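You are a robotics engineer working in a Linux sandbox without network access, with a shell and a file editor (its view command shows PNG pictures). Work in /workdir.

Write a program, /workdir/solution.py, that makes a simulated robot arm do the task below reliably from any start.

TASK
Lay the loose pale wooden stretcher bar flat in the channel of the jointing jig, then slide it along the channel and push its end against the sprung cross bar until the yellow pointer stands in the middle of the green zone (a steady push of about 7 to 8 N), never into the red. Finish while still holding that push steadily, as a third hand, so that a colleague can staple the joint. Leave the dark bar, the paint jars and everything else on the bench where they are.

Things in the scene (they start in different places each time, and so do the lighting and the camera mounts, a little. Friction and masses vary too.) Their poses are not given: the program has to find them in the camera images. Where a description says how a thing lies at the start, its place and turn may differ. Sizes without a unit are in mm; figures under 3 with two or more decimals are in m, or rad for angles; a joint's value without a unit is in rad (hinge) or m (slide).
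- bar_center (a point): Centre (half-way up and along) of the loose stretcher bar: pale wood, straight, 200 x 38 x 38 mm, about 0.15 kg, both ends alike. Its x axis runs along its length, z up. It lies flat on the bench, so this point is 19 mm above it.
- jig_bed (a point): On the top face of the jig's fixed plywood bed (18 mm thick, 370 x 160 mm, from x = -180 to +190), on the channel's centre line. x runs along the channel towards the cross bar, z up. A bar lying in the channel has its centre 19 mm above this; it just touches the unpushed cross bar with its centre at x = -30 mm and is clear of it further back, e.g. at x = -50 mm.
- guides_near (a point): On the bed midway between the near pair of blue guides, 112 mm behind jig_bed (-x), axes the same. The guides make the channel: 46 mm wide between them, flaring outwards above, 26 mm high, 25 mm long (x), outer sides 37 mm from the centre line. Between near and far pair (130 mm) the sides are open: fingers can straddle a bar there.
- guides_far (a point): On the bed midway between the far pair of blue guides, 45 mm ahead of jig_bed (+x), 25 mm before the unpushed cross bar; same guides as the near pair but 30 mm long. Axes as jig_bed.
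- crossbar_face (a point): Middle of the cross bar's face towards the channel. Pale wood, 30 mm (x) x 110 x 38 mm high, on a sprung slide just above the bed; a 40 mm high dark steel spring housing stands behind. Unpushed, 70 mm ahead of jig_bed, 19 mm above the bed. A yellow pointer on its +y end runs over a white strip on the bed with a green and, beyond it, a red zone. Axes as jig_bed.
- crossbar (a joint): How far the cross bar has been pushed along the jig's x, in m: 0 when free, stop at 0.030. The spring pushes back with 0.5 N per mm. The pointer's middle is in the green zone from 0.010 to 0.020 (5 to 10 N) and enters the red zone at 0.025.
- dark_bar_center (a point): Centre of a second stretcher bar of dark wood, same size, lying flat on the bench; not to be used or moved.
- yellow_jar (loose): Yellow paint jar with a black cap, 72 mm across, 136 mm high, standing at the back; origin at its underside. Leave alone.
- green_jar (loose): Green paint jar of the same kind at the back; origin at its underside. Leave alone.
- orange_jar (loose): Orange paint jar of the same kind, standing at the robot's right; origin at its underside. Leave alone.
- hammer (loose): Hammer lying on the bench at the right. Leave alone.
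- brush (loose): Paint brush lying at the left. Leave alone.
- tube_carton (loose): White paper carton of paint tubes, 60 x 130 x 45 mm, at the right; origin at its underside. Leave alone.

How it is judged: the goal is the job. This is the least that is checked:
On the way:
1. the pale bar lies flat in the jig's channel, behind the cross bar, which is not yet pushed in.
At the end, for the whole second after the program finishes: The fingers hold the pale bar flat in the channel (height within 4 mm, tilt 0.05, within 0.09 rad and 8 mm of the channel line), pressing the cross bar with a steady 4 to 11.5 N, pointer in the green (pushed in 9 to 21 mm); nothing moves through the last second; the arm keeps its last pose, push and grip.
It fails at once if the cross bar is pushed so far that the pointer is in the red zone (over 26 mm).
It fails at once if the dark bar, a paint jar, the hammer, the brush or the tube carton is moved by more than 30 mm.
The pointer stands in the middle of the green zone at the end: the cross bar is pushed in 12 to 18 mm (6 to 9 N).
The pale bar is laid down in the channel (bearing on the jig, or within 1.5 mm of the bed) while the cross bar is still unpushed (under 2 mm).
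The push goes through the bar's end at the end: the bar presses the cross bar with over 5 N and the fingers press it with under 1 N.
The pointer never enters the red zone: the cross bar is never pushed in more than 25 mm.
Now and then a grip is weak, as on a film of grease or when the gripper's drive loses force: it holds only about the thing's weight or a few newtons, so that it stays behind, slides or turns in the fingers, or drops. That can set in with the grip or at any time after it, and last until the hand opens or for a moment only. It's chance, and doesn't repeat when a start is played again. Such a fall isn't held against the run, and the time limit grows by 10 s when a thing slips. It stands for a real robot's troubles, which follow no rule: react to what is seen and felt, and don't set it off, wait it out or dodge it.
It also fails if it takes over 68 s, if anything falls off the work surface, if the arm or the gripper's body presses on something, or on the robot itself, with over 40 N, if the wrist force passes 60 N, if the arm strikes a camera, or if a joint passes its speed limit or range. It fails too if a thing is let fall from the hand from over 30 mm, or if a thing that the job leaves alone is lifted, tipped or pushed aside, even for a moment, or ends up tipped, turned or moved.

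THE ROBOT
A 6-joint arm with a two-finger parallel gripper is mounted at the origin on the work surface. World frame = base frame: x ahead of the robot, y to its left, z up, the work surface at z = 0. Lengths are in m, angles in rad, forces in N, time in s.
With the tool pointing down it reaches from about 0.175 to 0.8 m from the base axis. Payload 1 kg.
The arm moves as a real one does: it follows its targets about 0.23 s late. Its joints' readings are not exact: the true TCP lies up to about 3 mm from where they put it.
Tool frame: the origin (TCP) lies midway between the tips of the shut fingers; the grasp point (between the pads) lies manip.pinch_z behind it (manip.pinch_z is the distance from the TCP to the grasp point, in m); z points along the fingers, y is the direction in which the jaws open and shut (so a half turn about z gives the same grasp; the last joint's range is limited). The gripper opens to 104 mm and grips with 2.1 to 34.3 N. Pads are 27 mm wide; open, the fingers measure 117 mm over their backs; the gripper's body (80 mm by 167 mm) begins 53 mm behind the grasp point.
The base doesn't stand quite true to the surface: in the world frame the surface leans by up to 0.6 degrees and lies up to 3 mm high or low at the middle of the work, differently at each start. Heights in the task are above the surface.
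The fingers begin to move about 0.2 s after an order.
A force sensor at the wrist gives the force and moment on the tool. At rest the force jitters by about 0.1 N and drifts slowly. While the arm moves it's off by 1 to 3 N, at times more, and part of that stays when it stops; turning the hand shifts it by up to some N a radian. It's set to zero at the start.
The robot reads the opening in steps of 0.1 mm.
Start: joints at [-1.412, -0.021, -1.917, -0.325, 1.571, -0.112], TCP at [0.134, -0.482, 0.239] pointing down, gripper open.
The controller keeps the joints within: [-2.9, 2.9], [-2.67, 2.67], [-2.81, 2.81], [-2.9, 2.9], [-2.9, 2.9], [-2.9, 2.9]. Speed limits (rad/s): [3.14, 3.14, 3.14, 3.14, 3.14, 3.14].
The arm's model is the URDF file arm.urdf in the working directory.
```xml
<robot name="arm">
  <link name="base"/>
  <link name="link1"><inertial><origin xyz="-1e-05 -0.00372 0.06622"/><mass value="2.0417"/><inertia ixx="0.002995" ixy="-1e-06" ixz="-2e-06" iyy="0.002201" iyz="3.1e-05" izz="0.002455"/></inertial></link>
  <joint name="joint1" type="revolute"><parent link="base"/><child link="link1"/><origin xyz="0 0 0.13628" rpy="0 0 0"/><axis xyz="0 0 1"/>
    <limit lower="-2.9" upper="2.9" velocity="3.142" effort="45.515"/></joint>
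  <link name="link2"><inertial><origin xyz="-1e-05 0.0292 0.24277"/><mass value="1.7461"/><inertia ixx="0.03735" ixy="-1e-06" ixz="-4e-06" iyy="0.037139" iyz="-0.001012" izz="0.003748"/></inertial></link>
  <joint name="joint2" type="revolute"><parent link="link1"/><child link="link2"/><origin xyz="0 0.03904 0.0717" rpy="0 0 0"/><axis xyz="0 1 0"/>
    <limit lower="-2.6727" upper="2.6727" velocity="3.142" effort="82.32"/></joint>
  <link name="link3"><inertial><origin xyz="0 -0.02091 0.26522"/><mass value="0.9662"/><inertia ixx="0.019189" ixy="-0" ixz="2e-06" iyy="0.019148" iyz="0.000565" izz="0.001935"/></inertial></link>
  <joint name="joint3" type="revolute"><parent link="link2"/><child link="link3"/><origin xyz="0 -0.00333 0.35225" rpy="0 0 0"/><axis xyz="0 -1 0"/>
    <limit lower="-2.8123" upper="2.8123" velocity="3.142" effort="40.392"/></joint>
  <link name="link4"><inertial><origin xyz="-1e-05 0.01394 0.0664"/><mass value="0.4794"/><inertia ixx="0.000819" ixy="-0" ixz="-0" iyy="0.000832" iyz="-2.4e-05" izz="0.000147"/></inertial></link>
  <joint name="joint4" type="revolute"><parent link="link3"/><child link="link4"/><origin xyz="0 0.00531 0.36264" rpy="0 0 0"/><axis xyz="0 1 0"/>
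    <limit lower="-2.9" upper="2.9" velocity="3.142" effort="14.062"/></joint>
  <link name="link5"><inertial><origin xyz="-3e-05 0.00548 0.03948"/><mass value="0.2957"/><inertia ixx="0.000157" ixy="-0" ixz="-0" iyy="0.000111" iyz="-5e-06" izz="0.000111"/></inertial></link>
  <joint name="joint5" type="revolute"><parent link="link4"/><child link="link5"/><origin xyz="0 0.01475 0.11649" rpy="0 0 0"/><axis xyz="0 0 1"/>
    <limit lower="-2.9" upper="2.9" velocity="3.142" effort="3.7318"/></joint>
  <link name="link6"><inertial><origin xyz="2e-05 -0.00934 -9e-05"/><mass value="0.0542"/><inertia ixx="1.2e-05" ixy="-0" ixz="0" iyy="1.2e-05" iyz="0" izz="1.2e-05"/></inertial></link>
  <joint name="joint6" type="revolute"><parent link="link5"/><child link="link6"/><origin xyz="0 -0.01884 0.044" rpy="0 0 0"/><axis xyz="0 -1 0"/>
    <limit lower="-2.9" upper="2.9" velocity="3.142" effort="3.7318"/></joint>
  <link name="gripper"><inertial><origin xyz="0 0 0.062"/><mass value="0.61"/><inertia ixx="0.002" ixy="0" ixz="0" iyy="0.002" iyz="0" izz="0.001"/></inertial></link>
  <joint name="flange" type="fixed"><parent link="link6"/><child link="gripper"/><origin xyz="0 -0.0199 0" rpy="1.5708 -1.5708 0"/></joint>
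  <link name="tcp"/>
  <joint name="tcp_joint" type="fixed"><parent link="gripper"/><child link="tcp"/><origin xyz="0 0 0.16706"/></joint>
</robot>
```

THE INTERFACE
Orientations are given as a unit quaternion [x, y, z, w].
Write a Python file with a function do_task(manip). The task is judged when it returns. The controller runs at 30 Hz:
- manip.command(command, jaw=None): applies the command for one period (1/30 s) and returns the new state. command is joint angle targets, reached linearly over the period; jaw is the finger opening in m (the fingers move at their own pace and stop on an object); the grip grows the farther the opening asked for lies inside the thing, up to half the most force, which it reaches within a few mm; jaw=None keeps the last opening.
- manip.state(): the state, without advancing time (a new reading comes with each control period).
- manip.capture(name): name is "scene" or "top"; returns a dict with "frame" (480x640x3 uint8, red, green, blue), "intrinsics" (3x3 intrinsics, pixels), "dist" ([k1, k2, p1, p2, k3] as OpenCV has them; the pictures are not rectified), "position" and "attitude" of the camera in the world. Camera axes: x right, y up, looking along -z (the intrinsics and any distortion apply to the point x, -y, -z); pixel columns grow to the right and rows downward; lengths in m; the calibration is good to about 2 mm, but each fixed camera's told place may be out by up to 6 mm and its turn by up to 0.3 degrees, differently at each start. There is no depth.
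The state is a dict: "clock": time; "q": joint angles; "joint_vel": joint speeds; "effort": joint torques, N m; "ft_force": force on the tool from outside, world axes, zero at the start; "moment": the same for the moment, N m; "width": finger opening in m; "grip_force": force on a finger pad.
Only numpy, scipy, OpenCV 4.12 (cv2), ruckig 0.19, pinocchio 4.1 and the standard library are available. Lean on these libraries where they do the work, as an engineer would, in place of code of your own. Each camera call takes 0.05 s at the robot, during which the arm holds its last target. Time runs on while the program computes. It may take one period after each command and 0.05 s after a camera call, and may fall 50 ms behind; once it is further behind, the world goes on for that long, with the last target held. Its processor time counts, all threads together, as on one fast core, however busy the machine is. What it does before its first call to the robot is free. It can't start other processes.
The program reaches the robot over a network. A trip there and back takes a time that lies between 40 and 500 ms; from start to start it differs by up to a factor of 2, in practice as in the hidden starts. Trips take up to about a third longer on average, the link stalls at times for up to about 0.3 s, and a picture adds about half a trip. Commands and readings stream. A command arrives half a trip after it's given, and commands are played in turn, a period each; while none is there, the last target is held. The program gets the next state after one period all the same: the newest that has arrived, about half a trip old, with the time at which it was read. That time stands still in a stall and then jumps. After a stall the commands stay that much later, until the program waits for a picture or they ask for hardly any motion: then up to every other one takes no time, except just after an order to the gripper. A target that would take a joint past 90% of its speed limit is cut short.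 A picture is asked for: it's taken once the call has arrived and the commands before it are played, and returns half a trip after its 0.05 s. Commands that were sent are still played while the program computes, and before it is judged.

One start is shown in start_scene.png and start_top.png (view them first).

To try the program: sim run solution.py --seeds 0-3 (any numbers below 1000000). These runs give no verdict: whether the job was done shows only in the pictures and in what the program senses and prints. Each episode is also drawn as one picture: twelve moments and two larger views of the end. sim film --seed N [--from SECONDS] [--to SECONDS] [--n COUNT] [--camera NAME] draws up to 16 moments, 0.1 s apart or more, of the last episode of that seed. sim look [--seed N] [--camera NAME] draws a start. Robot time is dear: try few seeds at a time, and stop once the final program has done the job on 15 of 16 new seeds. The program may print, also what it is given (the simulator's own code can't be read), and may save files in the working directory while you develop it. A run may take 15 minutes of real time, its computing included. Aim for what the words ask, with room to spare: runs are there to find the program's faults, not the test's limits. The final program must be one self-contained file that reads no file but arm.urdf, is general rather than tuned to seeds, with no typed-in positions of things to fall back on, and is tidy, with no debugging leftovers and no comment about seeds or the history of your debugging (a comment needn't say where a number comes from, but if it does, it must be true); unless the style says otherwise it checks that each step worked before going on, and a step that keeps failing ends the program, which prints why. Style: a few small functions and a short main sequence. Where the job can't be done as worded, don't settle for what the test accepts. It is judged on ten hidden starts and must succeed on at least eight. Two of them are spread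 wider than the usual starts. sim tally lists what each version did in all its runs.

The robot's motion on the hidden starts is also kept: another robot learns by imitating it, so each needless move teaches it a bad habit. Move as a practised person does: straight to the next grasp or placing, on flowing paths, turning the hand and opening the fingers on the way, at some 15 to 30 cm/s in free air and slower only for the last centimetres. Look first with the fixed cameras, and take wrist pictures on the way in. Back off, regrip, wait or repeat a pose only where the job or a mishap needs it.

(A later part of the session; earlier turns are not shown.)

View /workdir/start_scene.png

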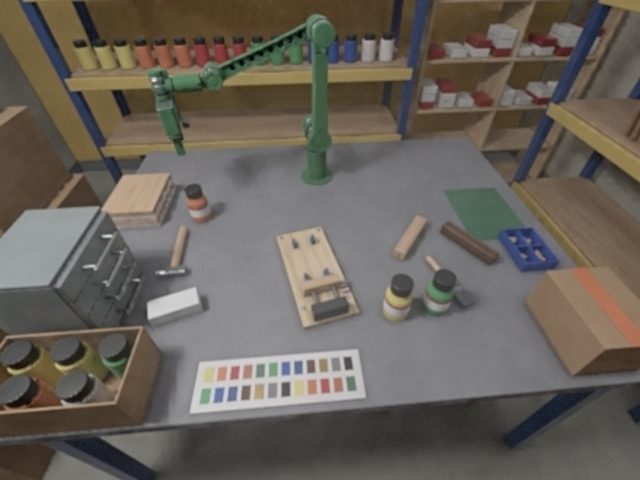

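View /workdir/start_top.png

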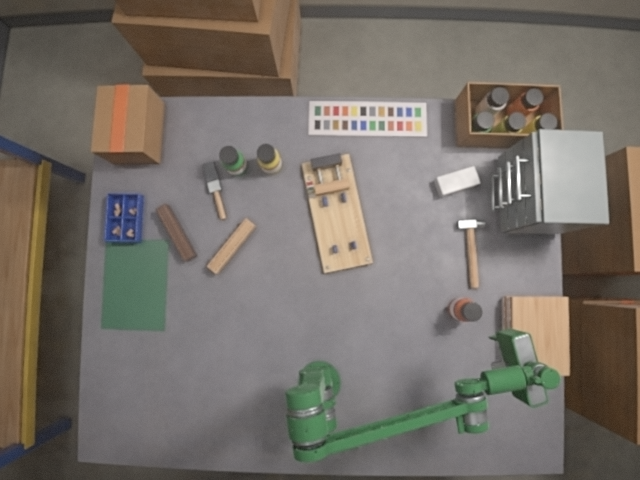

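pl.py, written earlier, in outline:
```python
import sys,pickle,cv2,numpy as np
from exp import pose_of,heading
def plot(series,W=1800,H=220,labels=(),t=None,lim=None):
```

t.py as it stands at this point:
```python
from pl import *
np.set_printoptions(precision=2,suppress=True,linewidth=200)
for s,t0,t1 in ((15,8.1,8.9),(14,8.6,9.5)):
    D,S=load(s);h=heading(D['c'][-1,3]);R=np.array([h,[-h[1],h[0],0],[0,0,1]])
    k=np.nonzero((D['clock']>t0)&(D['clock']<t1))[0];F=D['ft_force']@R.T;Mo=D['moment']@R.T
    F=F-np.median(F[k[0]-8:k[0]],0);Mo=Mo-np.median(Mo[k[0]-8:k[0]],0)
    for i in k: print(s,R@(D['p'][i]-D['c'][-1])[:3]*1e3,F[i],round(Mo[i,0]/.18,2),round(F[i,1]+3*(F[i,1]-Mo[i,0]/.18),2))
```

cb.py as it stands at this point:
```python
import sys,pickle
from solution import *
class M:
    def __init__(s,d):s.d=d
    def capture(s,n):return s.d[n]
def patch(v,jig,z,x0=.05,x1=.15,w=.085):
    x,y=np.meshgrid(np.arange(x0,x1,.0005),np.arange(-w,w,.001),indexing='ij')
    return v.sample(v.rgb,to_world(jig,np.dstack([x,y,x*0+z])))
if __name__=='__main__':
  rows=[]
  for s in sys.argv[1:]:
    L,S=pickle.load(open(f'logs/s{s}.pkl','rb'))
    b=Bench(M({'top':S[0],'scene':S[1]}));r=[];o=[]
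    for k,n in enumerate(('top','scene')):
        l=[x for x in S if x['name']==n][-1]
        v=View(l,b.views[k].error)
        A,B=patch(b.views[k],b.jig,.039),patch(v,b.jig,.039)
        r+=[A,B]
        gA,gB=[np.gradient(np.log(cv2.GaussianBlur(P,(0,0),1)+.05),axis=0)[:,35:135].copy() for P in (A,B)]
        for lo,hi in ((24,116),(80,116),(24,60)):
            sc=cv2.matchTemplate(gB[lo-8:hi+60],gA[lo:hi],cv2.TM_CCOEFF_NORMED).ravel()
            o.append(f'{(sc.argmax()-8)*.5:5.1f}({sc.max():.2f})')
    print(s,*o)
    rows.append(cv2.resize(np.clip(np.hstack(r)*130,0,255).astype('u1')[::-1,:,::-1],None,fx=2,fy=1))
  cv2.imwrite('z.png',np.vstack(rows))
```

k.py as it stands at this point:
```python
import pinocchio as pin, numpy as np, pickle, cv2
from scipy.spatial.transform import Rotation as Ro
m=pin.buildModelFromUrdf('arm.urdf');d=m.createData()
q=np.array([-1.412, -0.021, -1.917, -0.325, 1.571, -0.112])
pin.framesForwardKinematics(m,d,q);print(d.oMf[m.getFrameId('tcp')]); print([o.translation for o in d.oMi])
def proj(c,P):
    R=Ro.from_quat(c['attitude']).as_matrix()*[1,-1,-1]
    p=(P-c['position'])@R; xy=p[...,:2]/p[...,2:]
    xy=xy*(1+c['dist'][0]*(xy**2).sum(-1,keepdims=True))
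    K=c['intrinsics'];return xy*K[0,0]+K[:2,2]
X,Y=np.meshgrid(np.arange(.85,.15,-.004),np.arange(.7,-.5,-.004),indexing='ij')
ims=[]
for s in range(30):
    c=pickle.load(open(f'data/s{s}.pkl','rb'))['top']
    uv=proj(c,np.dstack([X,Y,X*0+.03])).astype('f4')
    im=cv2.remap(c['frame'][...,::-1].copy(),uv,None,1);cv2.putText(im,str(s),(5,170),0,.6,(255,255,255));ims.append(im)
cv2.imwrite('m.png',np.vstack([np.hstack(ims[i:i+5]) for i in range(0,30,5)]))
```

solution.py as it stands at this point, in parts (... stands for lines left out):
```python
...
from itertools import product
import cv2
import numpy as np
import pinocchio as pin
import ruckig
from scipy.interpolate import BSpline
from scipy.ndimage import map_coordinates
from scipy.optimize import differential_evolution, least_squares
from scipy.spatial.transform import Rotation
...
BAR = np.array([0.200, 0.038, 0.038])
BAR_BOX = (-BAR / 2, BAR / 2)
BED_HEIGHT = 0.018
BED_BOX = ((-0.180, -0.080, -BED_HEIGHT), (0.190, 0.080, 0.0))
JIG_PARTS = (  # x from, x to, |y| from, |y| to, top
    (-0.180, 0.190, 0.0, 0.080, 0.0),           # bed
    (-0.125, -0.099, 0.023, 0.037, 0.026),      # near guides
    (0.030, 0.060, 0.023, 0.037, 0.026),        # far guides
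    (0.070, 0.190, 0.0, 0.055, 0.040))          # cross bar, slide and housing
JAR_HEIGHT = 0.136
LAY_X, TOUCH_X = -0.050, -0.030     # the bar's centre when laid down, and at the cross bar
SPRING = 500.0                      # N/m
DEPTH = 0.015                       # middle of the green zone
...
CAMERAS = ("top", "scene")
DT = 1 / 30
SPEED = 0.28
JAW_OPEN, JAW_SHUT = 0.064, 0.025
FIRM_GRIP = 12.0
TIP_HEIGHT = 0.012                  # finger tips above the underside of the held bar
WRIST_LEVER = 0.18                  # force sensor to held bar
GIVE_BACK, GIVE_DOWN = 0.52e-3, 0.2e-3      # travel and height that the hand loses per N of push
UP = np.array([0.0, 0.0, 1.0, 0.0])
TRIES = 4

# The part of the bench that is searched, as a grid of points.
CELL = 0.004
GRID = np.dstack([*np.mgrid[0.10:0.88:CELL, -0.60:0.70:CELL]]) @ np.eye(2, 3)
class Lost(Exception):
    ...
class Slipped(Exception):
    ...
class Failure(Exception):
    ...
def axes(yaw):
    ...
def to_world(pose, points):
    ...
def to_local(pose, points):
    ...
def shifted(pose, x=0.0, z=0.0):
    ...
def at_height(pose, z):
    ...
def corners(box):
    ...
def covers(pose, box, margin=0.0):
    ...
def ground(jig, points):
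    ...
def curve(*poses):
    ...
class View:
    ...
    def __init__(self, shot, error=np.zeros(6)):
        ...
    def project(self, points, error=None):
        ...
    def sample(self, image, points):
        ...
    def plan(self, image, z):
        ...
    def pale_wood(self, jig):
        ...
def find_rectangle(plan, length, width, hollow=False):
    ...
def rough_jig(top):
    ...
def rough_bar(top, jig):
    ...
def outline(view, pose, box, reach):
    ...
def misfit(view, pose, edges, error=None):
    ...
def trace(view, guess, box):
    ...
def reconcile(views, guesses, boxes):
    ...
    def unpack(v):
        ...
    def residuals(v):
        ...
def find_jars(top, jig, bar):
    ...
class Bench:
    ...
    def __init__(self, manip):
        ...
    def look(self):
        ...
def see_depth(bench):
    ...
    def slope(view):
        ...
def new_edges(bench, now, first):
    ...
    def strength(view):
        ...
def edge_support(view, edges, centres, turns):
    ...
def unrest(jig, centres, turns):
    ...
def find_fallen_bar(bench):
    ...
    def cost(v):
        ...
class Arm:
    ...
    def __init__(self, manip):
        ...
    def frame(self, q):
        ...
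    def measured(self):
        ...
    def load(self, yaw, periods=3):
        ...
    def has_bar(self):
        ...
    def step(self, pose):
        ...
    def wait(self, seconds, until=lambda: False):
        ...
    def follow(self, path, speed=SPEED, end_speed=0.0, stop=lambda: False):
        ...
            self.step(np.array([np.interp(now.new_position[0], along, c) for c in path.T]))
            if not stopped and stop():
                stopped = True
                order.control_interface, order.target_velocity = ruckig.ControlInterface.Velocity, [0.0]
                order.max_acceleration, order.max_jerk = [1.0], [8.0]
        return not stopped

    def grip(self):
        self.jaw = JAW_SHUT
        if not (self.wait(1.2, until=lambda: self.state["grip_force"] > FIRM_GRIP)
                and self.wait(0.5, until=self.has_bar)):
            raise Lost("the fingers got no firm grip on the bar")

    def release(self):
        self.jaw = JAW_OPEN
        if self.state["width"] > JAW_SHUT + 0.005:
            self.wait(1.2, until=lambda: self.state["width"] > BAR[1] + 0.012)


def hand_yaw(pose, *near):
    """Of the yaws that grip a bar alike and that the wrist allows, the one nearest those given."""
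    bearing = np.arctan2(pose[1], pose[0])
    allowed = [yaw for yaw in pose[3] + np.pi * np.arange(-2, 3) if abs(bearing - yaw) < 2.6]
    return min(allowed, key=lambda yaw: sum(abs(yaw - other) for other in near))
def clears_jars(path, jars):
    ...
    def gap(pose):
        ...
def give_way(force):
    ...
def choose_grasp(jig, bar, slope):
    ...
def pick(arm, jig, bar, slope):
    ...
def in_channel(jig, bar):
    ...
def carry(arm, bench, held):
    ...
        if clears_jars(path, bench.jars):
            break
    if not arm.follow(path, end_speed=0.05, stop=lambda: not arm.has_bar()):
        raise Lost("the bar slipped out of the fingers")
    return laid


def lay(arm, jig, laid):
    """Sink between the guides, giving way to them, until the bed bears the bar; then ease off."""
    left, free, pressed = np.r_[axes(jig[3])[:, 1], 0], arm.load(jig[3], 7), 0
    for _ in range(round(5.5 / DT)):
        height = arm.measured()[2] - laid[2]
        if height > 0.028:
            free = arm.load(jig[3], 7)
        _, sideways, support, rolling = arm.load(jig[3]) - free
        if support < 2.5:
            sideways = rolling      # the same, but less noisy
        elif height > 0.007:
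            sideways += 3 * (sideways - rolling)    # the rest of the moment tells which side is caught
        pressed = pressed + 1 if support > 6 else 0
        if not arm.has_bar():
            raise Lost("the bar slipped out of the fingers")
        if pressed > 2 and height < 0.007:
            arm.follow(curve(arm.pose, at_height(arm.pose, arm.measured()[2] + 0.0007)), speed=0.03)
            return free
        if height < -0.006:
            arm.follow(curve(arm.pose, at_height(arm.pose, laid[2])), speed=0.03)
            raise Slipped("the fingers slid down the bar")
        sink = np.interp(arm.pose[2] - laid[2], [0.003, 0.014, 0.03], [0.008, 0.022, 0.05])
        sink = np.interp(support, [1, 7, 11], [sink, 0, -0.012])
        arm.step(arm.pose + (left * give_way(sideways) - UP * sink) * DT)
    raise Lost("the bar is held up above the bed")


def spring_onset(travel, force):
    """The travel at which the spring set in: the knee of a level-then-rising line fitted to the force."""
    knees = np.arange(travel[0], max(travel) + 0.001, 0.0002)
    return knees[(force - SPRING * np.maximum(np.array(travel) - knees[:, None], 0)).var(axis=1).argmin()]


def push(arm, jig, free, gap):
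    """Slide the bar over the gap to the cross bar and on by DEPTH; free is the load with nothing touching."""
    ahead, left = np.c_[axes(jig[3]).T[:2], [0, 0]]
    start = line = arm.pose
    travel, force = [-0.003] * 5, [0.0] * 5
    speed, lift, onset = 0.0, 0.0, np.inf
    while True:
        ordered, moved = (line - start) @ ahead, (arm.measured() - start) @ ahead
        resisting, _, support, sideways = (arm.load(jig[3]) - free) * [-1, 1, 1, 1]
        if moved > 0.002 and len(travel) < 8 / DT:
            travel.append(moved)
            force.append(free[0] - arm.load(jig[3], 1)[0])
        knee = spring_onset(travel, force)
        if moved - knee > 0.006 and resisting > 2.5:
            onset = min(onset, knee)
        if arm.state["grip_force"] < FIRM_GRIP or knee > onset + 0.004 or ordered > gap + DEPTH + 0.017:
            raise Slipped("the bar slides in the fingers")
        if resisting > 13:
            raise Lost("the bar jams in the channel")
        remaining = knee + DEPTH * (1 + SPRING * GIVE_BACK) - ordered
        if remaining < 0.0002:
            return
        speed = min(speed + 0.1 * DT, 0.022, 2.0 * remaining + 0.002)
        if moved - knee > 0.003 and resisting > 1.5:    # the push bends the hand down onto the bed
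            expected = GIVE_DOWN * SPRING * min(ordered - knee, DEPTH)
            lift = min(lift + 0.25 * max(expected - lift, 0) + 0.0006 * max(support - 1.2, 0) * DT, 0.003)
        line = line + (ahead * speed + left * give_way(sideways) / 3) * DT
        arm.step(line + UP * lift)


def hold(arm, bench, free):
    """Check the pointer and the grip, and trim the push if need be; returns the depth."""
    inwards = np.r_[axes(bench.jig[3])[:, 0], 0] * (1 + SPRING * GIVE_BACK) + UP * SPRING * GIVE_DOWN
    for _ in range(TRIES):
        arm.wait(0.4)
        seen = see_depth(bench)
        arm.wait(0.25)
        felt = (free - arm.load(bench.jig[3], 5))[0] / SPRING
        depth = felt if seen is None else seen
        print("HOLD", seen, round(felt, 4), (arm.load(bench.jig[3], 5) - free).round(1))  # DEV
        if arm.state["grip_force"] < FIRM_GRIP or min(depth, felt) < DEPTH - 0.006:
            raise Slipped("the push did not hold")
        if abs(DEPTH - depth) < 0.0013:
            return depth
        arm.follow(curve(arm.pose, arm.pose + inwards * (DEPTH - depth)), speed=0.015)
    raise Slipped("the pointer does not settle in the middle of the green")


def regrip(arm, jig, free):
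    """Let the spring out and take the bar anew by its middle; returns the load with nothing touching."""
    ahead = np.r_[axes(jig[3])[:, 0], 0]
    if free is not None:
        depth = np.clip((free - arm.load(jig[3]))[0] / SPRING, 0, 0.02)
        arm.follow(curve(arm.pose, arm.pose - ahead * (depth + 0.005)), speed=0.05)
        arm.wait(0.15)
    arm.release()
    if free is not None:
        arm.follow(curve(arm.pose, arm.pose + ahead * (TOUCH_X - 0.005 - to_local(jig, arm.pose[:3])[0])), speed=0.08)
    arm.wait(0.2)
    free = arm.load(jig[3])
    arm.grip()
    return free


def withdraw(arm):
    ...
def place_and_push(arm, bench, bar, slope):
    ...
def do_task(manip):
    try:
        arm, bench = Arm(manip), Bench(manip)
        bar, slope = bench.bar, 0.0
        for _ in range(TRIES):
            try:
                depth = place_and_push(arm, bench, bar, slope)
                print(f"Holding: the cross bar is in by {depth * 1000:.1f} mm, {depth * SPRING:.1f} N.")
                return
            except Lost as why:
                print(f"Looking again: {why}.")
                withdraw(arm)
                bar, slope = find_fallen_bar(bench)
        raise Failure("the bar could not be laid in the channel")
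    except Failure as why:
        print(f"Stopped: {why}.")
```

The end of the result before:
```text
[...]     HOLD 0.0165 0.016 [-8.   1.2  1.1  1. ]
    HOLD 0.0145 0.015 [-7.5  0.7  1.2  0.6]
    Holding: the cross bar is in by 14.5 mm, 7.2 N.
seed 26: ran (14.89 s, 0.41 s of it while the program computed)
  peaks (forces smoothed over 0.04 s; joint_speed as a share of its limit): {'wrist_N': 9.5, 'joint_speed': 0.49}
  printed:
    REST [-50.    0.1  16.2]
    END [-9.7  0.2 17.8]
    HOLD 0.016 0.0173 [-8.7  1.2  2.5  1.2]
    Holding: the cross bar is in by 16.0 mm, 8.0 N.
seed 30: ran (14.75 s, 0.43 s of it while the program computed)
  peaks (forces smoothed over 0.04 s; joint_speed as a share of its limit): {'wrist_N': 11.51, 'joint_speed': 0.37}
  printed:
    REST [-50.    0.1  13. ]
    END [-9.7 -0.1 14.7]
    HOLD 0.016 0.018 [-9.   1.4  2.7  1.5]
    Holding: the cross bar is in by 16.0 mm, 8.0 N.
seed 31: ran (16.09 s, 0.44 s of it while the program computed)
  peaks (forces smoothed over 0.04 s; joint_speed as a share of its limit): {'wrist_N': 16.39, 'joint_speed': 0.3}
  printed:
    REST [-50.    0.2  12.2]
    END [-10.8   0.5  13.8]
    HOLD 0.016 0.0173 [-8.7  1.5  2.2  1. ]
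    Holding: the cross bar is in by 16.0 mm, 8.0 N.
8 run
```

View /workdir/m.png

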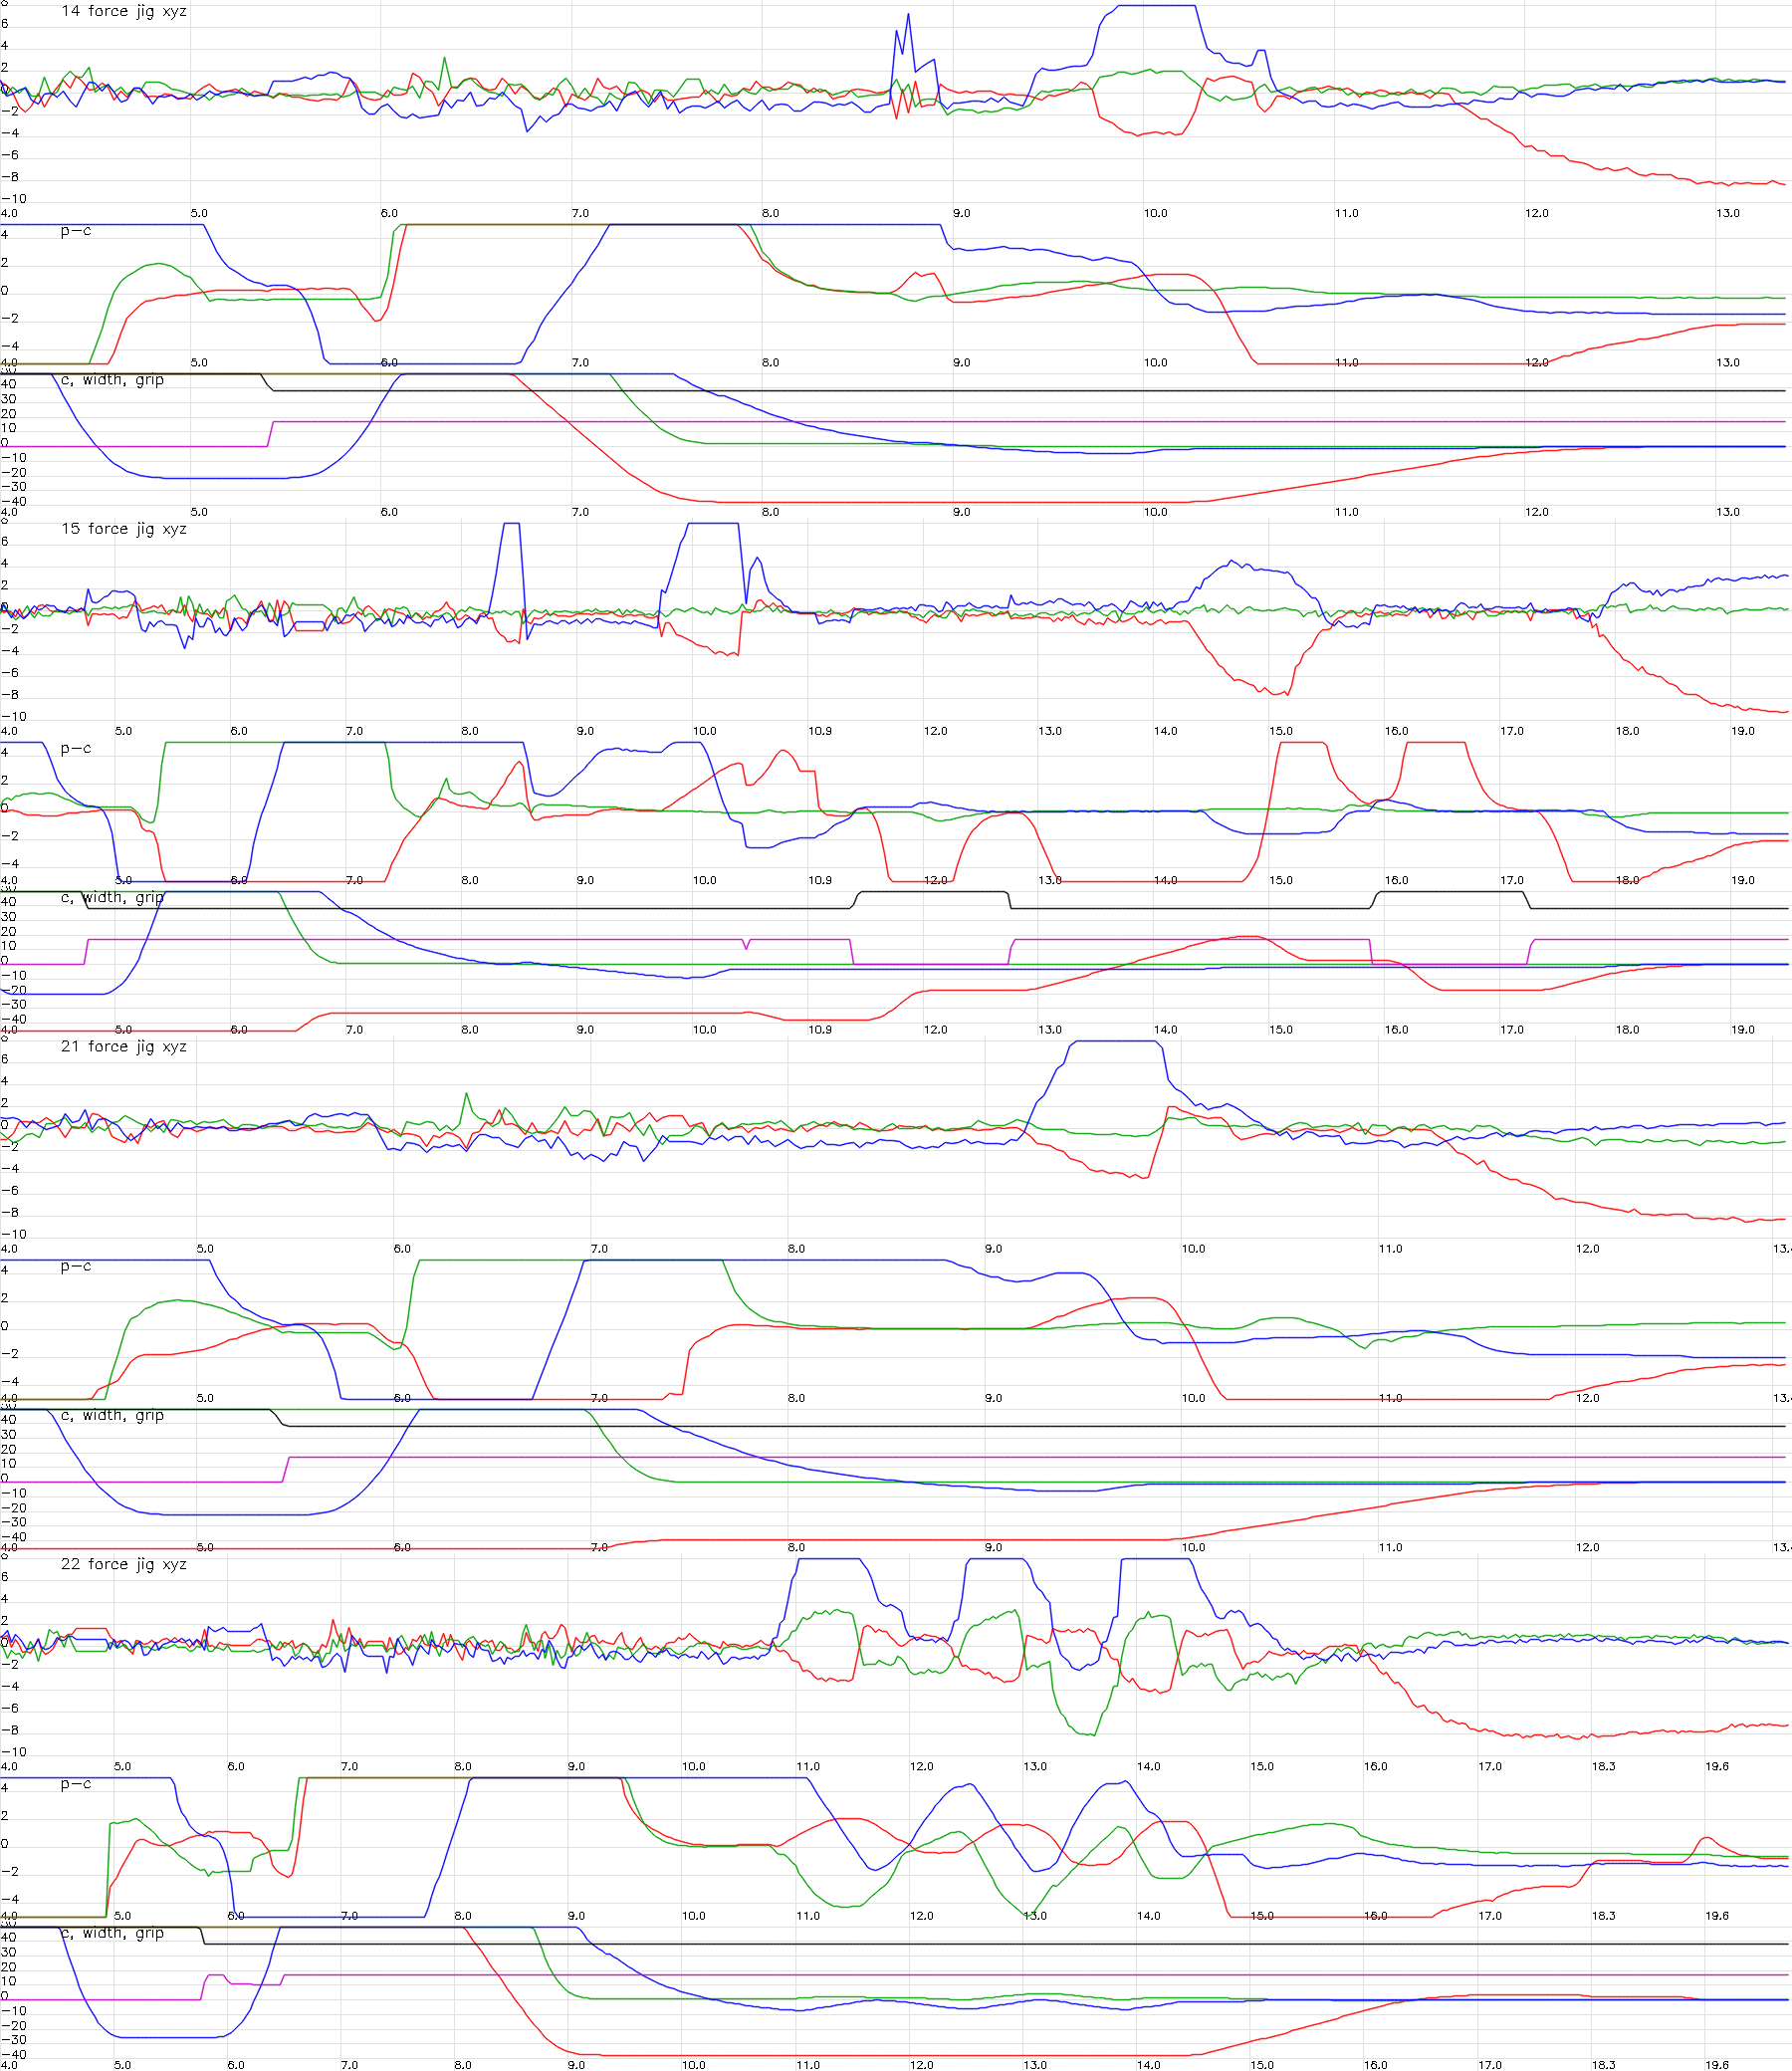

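```bash
cd /workdir; cat > t.py <<'E'
from pl import *
np.set_printoptions(precision=2,suppress=True,linewidth=200)
for s in (14,21):
    D,S=load(s);k=np.nonzero((D['clock']>6.2)&(D['clock']<6.5))[0]
    for i in k: print(s,D['p'][i]*[1e3,1e3,1e3,1],D['ft_force'][i],D['moment'][i])
for s in (0,1,2,3,4,5,6,7,8,9,10,11,14,15,18,21,22,26,30,31):
    D,S=load(s);h=heading(D['c'][-1,3]);R=np.array([h,[-h[1],h[0],0],[0,0,1]]);F=D['ft_force']@R.T;Mo=D['moment']@R.T
    k=np.nonzero(F[:,2]>4.5)[0]
    if not len(k):continue
    k0=k[0];F=F-np.median(F[k0-40:k0-25],0);Mo=Mo-np.median(Mo[k0-40:k0-25],0)
    g=np.split(k,np.nonzero(np.diff(k)>3)[0]+1)
    print(s,[(round(float(D['p'][x[0],2]-D['p'][-1,2])*1e3,1),round(float(np.median((F[x,1]-Mo[x,0]/.18)/F[x,2])),3)) for x in g])
    if s==8: print(np.c_[D['p'][k0-60:k0+12:3,2]*1e3,F[k0-60:k0+12:3],Mo[k0-60:k0+12:3]])
ims=[]
for s in (14,18,21,22,26,31):
    D,S=load(s);a,b=S[0]['frame'].astype('f4'),[x for x in S if x['name']=='top'][-1]['frame'].astype('f4')
    c=np.s_[110:290,120:330];ims.append(cv2.resize(np.clip(128+2*(b/np.median(b)*np.median(a)-a),0,255).astype('u1')[c],None,fx=2.8,fy=2.8))
cv2.imwrite('z.png',np.vstack([np.hstack(ims[:3]),np.hstack(ims[3:])]))
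E
python3 t.py; sim film --seed 21 --from 4.4 --to 7.4 --n 12 --camera top
```

View /workdir/z.png

```text
14 [596.63 239.31  44.79  -1.16] [ 1.53 -0.07 -2.29] [ 0.01 -0.02  0.  ]
14 [596.45 239.16  50.95  -1.15] [ 0.22  1.17 -2.16] [ 0.02 -0.03  0.01]
14 [596.11 238.88  55.66  -1.15] [-0.25  0.99 -2.07] [-0. -0. -0.]
14 [595.63 238.28  63.92  -1.13] [-1.22 -0.13 -1.96] [ 0.02 -0.04 -0.01]
14 [594.83 237.49  70.27  -1.11] [-1.32  2.98 -0.65] [ 0.36  0.06 -0.  ]
14 [594.54 234.44  74.55  -1.1 ] [ 0.34  0.69 -1.4 ] [ 0.01 -0.02 -0.  ]
14 [593.73 230.03  79.6   -1.08] [ 0.36  0.58 -0.64] [ 0.02 -0.03  0.01]
14 [592.55 225.34  83.94  -1.06] [ 0.84  1.34 -0.71] [ 0.02 -0.02 -0.  ]
14 [591.12 220.39  87.73  -1.03] [0.91 1.66 0.08] [ 0.01 -0.02  0.01]
21 [577.14 229.8   37.71  -0.97] [-0.44  0.75 -1.64] [-0.   -0.01 -0.01]
21 [577.32 229.72  43.26  -0.97] [-0.87  0.08 -1.74] [ 0.   -0.04  0.  ]
21 [577.34 229.55  49.29  -0.97] [-0.24  0.39 -1.44] [-0.   -0.03 -0.01]
21 [577.03 229.2   55.56  -0.97] [-0.53 -0.06 -1.67] [ 0.01 -0.04  0.01]
21 [576.64 228.82  60.4   -0.96] [-0.65  0.6  -1.45] [-0.    0.01 -0.02]
21 [576.36 228.17  67.16  -0.95] [-0.64  3.7  -2.12] [ 0.35  0.05 -0.01]
21 [576.62 223.27  75.33  -0.94] [ 0.06  1.55 -1.3 ] [ 0.02 -0.05 -0.  ]
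21 [576.22 218.61  80.99  -0.93] [-0.02  0.91 -0.54] [ 0.07 -0.03 -0.01]
21 [575.49 213.1   85.82  -0.92] [ 0.8   0.62 -0.52] [ 0.04 -0.01 -0.01]
0 [(-0.4, 0.008)]
1 [(-0.5, -0.087)]
2 [(-0.4, -0.027)]
3 [(-0.4, 0.059)]
4 [(-0.0, 0.125)]
5 [(-0.5, -0.09)]
6 [(-16.8, 0.151), (-0.4, -0.073)]
7 [(-0.4, -0.104)]
8 [(-0.0, -0.2)]
[[83.19 -0.07 -0.41 -1.78 -0.02 -0.02 -0.  ]
 [77.54 -0.82  0.09 -2.51  0.   -0.04 -0.  ]
 [72.97  0.24  0.1  -2.16  0.   -0.04  0.  ]
 [67.12 -0.43 -0.71 -2.26  0.02 -0.04  0.  ]
 [61.91 -0.04 -0.81 -2.16  0.02 -0.04 -0.01]
 [56.91 -0.32 -0.53 -2.96  0.01 -0.04 -0.01]
 [52.45 -0.95 -0.32 -2.62  0.01 -0.04  0.01]
 [48.64  0.   -0.15 -2.22  0.03 -0.   -0.  ]
 [46.06 -1.11  0.89  0.46  0.18  0.26 -0.1 ]
 [43.68  0.04  0.14  0.    0.02  0.01 -0.  ]
 [41.72  0.42  0.36  0.75 -0.02 -0.02  0.  ]
 [39.84  0.02 -1.13 -0.77 -0.05 -0.06  0.01]
 [36.26 -0.84 -0.31 -2.07  0.02 -0.02  0.01]
 [35.65 -0.75  0.12 -1.29  0.08 -0.09  0.02]
 [35.2  -0.92  0.15 -0.8   0.09 -0.07  0.03]
 [34.72 -1.3   0.04 -0.24  0.14 -0.06  0.06]
 [34.17 -1.5   0.67  0.75  0.15 -0.06  0.06]
 [33.39 -1.58  0.42  0.42  0.12 -0.07  0.06]
 [32.61 -0.99  0.02  0.01  0.14 -0.08  0.04]
 [32.19 -1.87  0.54  2.19  0.27  0.06  0.08]
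 [32.12 -2.79  0.73  4.93  0.38  0.23  0.08]
 [32.04 -3.59  1.25  6.67  0.47  0.35  0.07]
 [32.05 -3.79  1.32  6.99  0.5   0.38  0.08]
 [31.92 -4.37  1.91  9.    0.61  0.52  0.08]]
9 [(0.2, -0.018), (0.2, 0.121)]
10 [(-0.3, 0.005)]
11 [(-0.3, -0.066)]
14 [(12.8, -0.168), (-0.8, 0.073)]
15 [(11.6, -0.11), (-2.3, -0.068), (-4.2, -0.024), (-1.6, -0.051)]
18 [(11.7, -0.095), (-0.5, 0.048)]
21 [(-0.2, 0.1)]
22 [(-0.3, -0.065), (-0.4, 0.067), (-0.4, 0.039)]
26 [(-0.6, 0.078)]
30 [(-0.8, 0.068)]
31 [(-0.4, -0.069)]
picture: /workdir/pics/part_0_21.png
```

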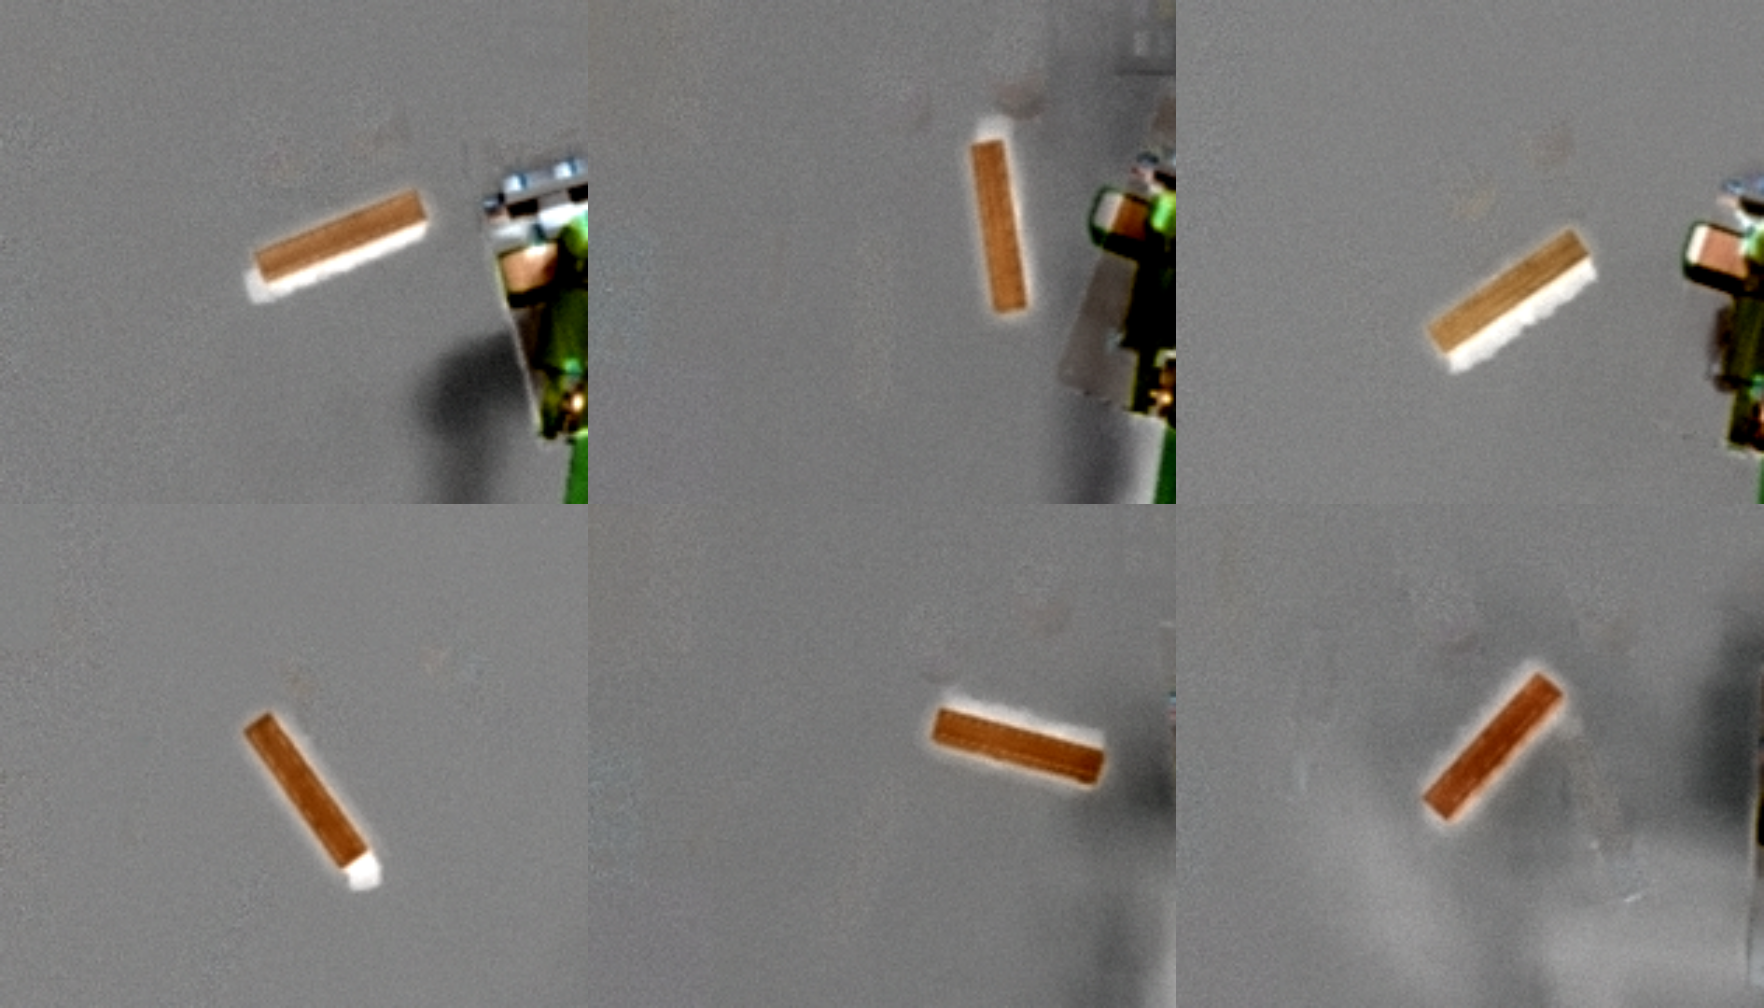

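```bash
cd /workdir; python3 - <<'E'
s=open('solution.py').read()
def rep(a,b):
    global s
    assert s.count(a)==1,a
    s=s.replace(a,b)
rep("0.52e-3, 0.2e-3","0.44e-3, 0.2e-3")
a=s.index("def lay("); b=s.index("def spring_onset")
s=s[:a]+'''def lay(arm, jig, laid):
    """Sink between the guides, giving way to them, until the bed bears the bar; returns the load in free air."""
    left, free = np.r_[axes(jig[3])[:, 1], 0], arm.load(jig[3], 7)
    bedded = caught = 0
    for _ in range(round(6 / DT)):
        height = arm.measured()[2] - laid[2]
        if height > 0.028 and not caught:
            free = arm.load(jig[3], 7)
        _, sideways, support, rolling = arm.load(jig[3]) - free
        low = height < 0.0085       # below the guides' flare
        bedded = bedded + 1 if low and support > 5.5 else 0
        caught += not low and support > 5.5
        if not arm.has_bar():
            raise Lost("the bar slipped out of the fingers")
        if caught > 1.2 / DT:
            break
        if bedded == 4:
            arm.follow(curve(arm.pose, at_height(arm.pose, arm.measured()[2] + 0.0007)), speed=0.03)
            return free
        if height < -0.006:
            arm.follow(curve(arm.pose, at_height(arm.pose, laid[2])), speed=0.03)
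            raise Slipped("the fingers slid down the bar")
        if support < 2.5:
            sideways = rolling      # the same, but less noisy
        elif not low:
            sideways += 3 * (sideways - rolling)    # the rest of the moment tells which side is caught
        sink = np.interp(arm.pose[2] - laid[2], [0.003, 0.014, 0.03], [0.008, 0.022, 0.05])
        sink = np.interp(support, [1, 7, 11], [sink, 0, -0.012])
        arm.step(arm.pose + (left * give_way(sideways) - UP * sink) * DT)
    raise Lost("the bar is held up above the bed")


'''+s[b:]
rep('''if arm.state["grip_force"] < FIRM_GRIP or knee > onset''','''if knee > onset''')
a=s.index("    for _ in range(TRIES):\n        arm.wait(0.4)"); b=s.index("def regrip")
s=s[:a]+'''    for _ in range(3):
        arm.wait(0.4)
        before = arm.load(bench.jig[3], 5)
        seen = see_depth(bench)
        arm.wait(0.25)
        after = arm.load(bench.jig[3], 5)
        felt = (free - after)[0] / SPRING
        depth = felt if seen is None else seen
        print("HOLD", seen, round(felt, 4), (after - free).round(1), (after - before).round(1))  # DEV
        if arm.state["grip_force"] < FIRM_GRIP or depth < DEPTH - 0.005 or felt < DEPTH - 0.007:
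            raise Slipped("the push did not hold")
        if abs(DEPTH - depth) > 0.0013:
            arm.follow(curve(arm.pose, arm.pose + inwards * (DEPTH - depth)), speed=0.015)
        elif abs(after - before)[0] < 1.0:
            return depth
    raise Slipped("the pointer does not settle in the middle of the green")


'''+s[b:]
a=s.index("    def grip(self)"); b=s.index("    def release")
s=s[:a]+'''    def grip(self):
        """Shut the fingers on the bar, a second time if the grip comes out weak."""
        for _ in range(2):
            self.jaw = JAW_SHUT
            if not self.wait(1.2, until=lambda: self.has_bar() and self.state["grip_force"] > 0.5):
                break
            if self.wait(0.2, until=lambda: self.state["grip_force"] > FIRM_GRIP):
                return
            self.release()
        raise Lost("the fingers got no firm grip on the bar")

'''+s[b:]
open('solution.py','w').write(s)
E
cat > t.py <<'E'
from cb import *
o=[]
for s in range(30):
    b=Bench(M(pickle.load(open(f'data/s{s}.pkl','rb'))))
    g=[np.linalg.norm(np.maximum(abs(to_local(shifted(b.bar,x),b.jars))-[.04,.0835,1],0),axis=1).min()*1e3 for x in (-.02,0,.02)]
    top=b.views[0];pl=top.plan(top.pale_wood(b.jig),0.03)*~covers(b.jig,BED_BOX)
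    s1=find_rectangle(pl,.2,.038)[0];s2=find_rectangle(pl*~covers(b.bar,BAR_BOX,.015),.2,.038)
    s0=find_rectangle(np.clip((top.plan(top.pale, BED_HEIGHT) - 0.08) / 0.1, 0, 1),.37,.16)[0]
    print(s,np.round(g),'jig %.2f bar %.2f next %.2f'%(s0,s1,s2[0]),np.round(s2[1],2))
E
python3 t.py
```

```text
0 [186. 166. 146.] jig 0.81 bar 0.94 next 0.62 [ 0.43 -0.47  0.  ]
1 [272. 253. 235.] jig 0.86 bar 0.92 next 0.62 [ 0.41 -0.44  0.  ]
2 [150. 130. 110.] jig 0.86 bar 0.95 next 0.68 [ 0.46 -0.45 -0.17]
3 [72. 72. 72.] jig 0.83 bar 0.97 next 0.68 [ 0.44 -0.44  0.  ]
4 [133. 122. 112.] jig 0.89 bar 0.93 next 0.57 [ 0.4  -0.46  0.  ]
5 [136. 138. 142.] jig 0.87 bar 0.94 next 0.58 [ 0.48 -0.52  0.35]
6 [158. 139. 121.] jig 0.82 bar 0.92 next 0.59 [ 0.44 -0.45 -0.17]
7 [210. 210. 210.] jig 0.80 bar 0.95 next 0.63 [ 0.38 -0.44 -0.17]
8 [88. 88. 88.] jig 0.83 bar 0.95 next 0.67 [ 0.42 -0.47  0.35]
9 [196. 178. 161.] jig 0.78 bar 0.95 next 0.60 [ 0.35 -0.46  0.17]
10 [166. 157. 151.] jig 0.86 bar 0.97 next 0.64 [ 0.43 -0.46  0.  ]
11 [65. 65. 66.] jig 0.81 bar 0.88 next 0.69 [ 0.44 -0.48  0.35]
12 [175. 156. 137.] jig 0.87 bar 0.93 next 0.55 [ 0.42 -0.44  0.17]
13 [167. 149. 131.] jig 0.85 bar 0.92 next 0.69 [ 0.41 -0.47  0.  ]
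14 [8. 8. 3.] jig 0.79 bar 0.95 next 0.66 [ 0.41 -0.48 -0.17]
15 [187. 175. 164.] jig 0.80 bar 0.96 next 0.66 [ 0.39 -0.48  0.  ]
16 [174. 155. 137.] jig 0.81 bar 0.90 next 0.65 [0.52 0.18 0.17]
17 [211. 191. 171.] jig 0.83 bar 0.96 next 0.67 [ 0.45 -0.44  0.  ]
18 [103.  83.  63.] jig 0.86 bar 0.96 next 0.56 [ 0.42 -0.47  0.17]
19 [170. 150. 131.] jig 0.88 bar 0.93 next 0.55 [ 0.41 -0.45  0.17]
20 [198. 195. 190.] jig 0.80 bar 0.96 next 0.56 [0.78 0.68 0.  ]
21 [23. 23. 23.] jig 0.84 bar 0.94 next 0.60 [ 0.48 -0.49  0.17]
22 [76. 56. 36.] jig 0.80 bar 0.96 next 0.69 [ 0.39 -0.44  0.  ]
23 [116.  97.  79.] jig 0.81 bar 0.96 next 0.61 [ 0.43 -0.44  0.35]
24 [190. 170. 150.] jig 0.81 bar 0.96 next 0.62 [ 0.44 -0.49  0.17]
25 [252. 248. 245.] jig 0.81 bar 0.96 next 0.71 [ 0.44 -0.45  0.17]
26 [48. 42. 22.] jig 0.85 bar 0.96 next 0.66 [ 0.39 -0.49  0.  ]
27 [278. 258. 238.] jig 0.82 bar 0.94 next 0.65 [ 0.44 -0.47  0.  ]
28 [151. 131. 111.] jig 0.82 bar 0.94 next 0.56 [ 0.46 -0.45  0.35]
29 [256. 240. 224.] jig 0.87 bar 0.95 next 0.58 [ 0.45 -0.49  0.17]
```

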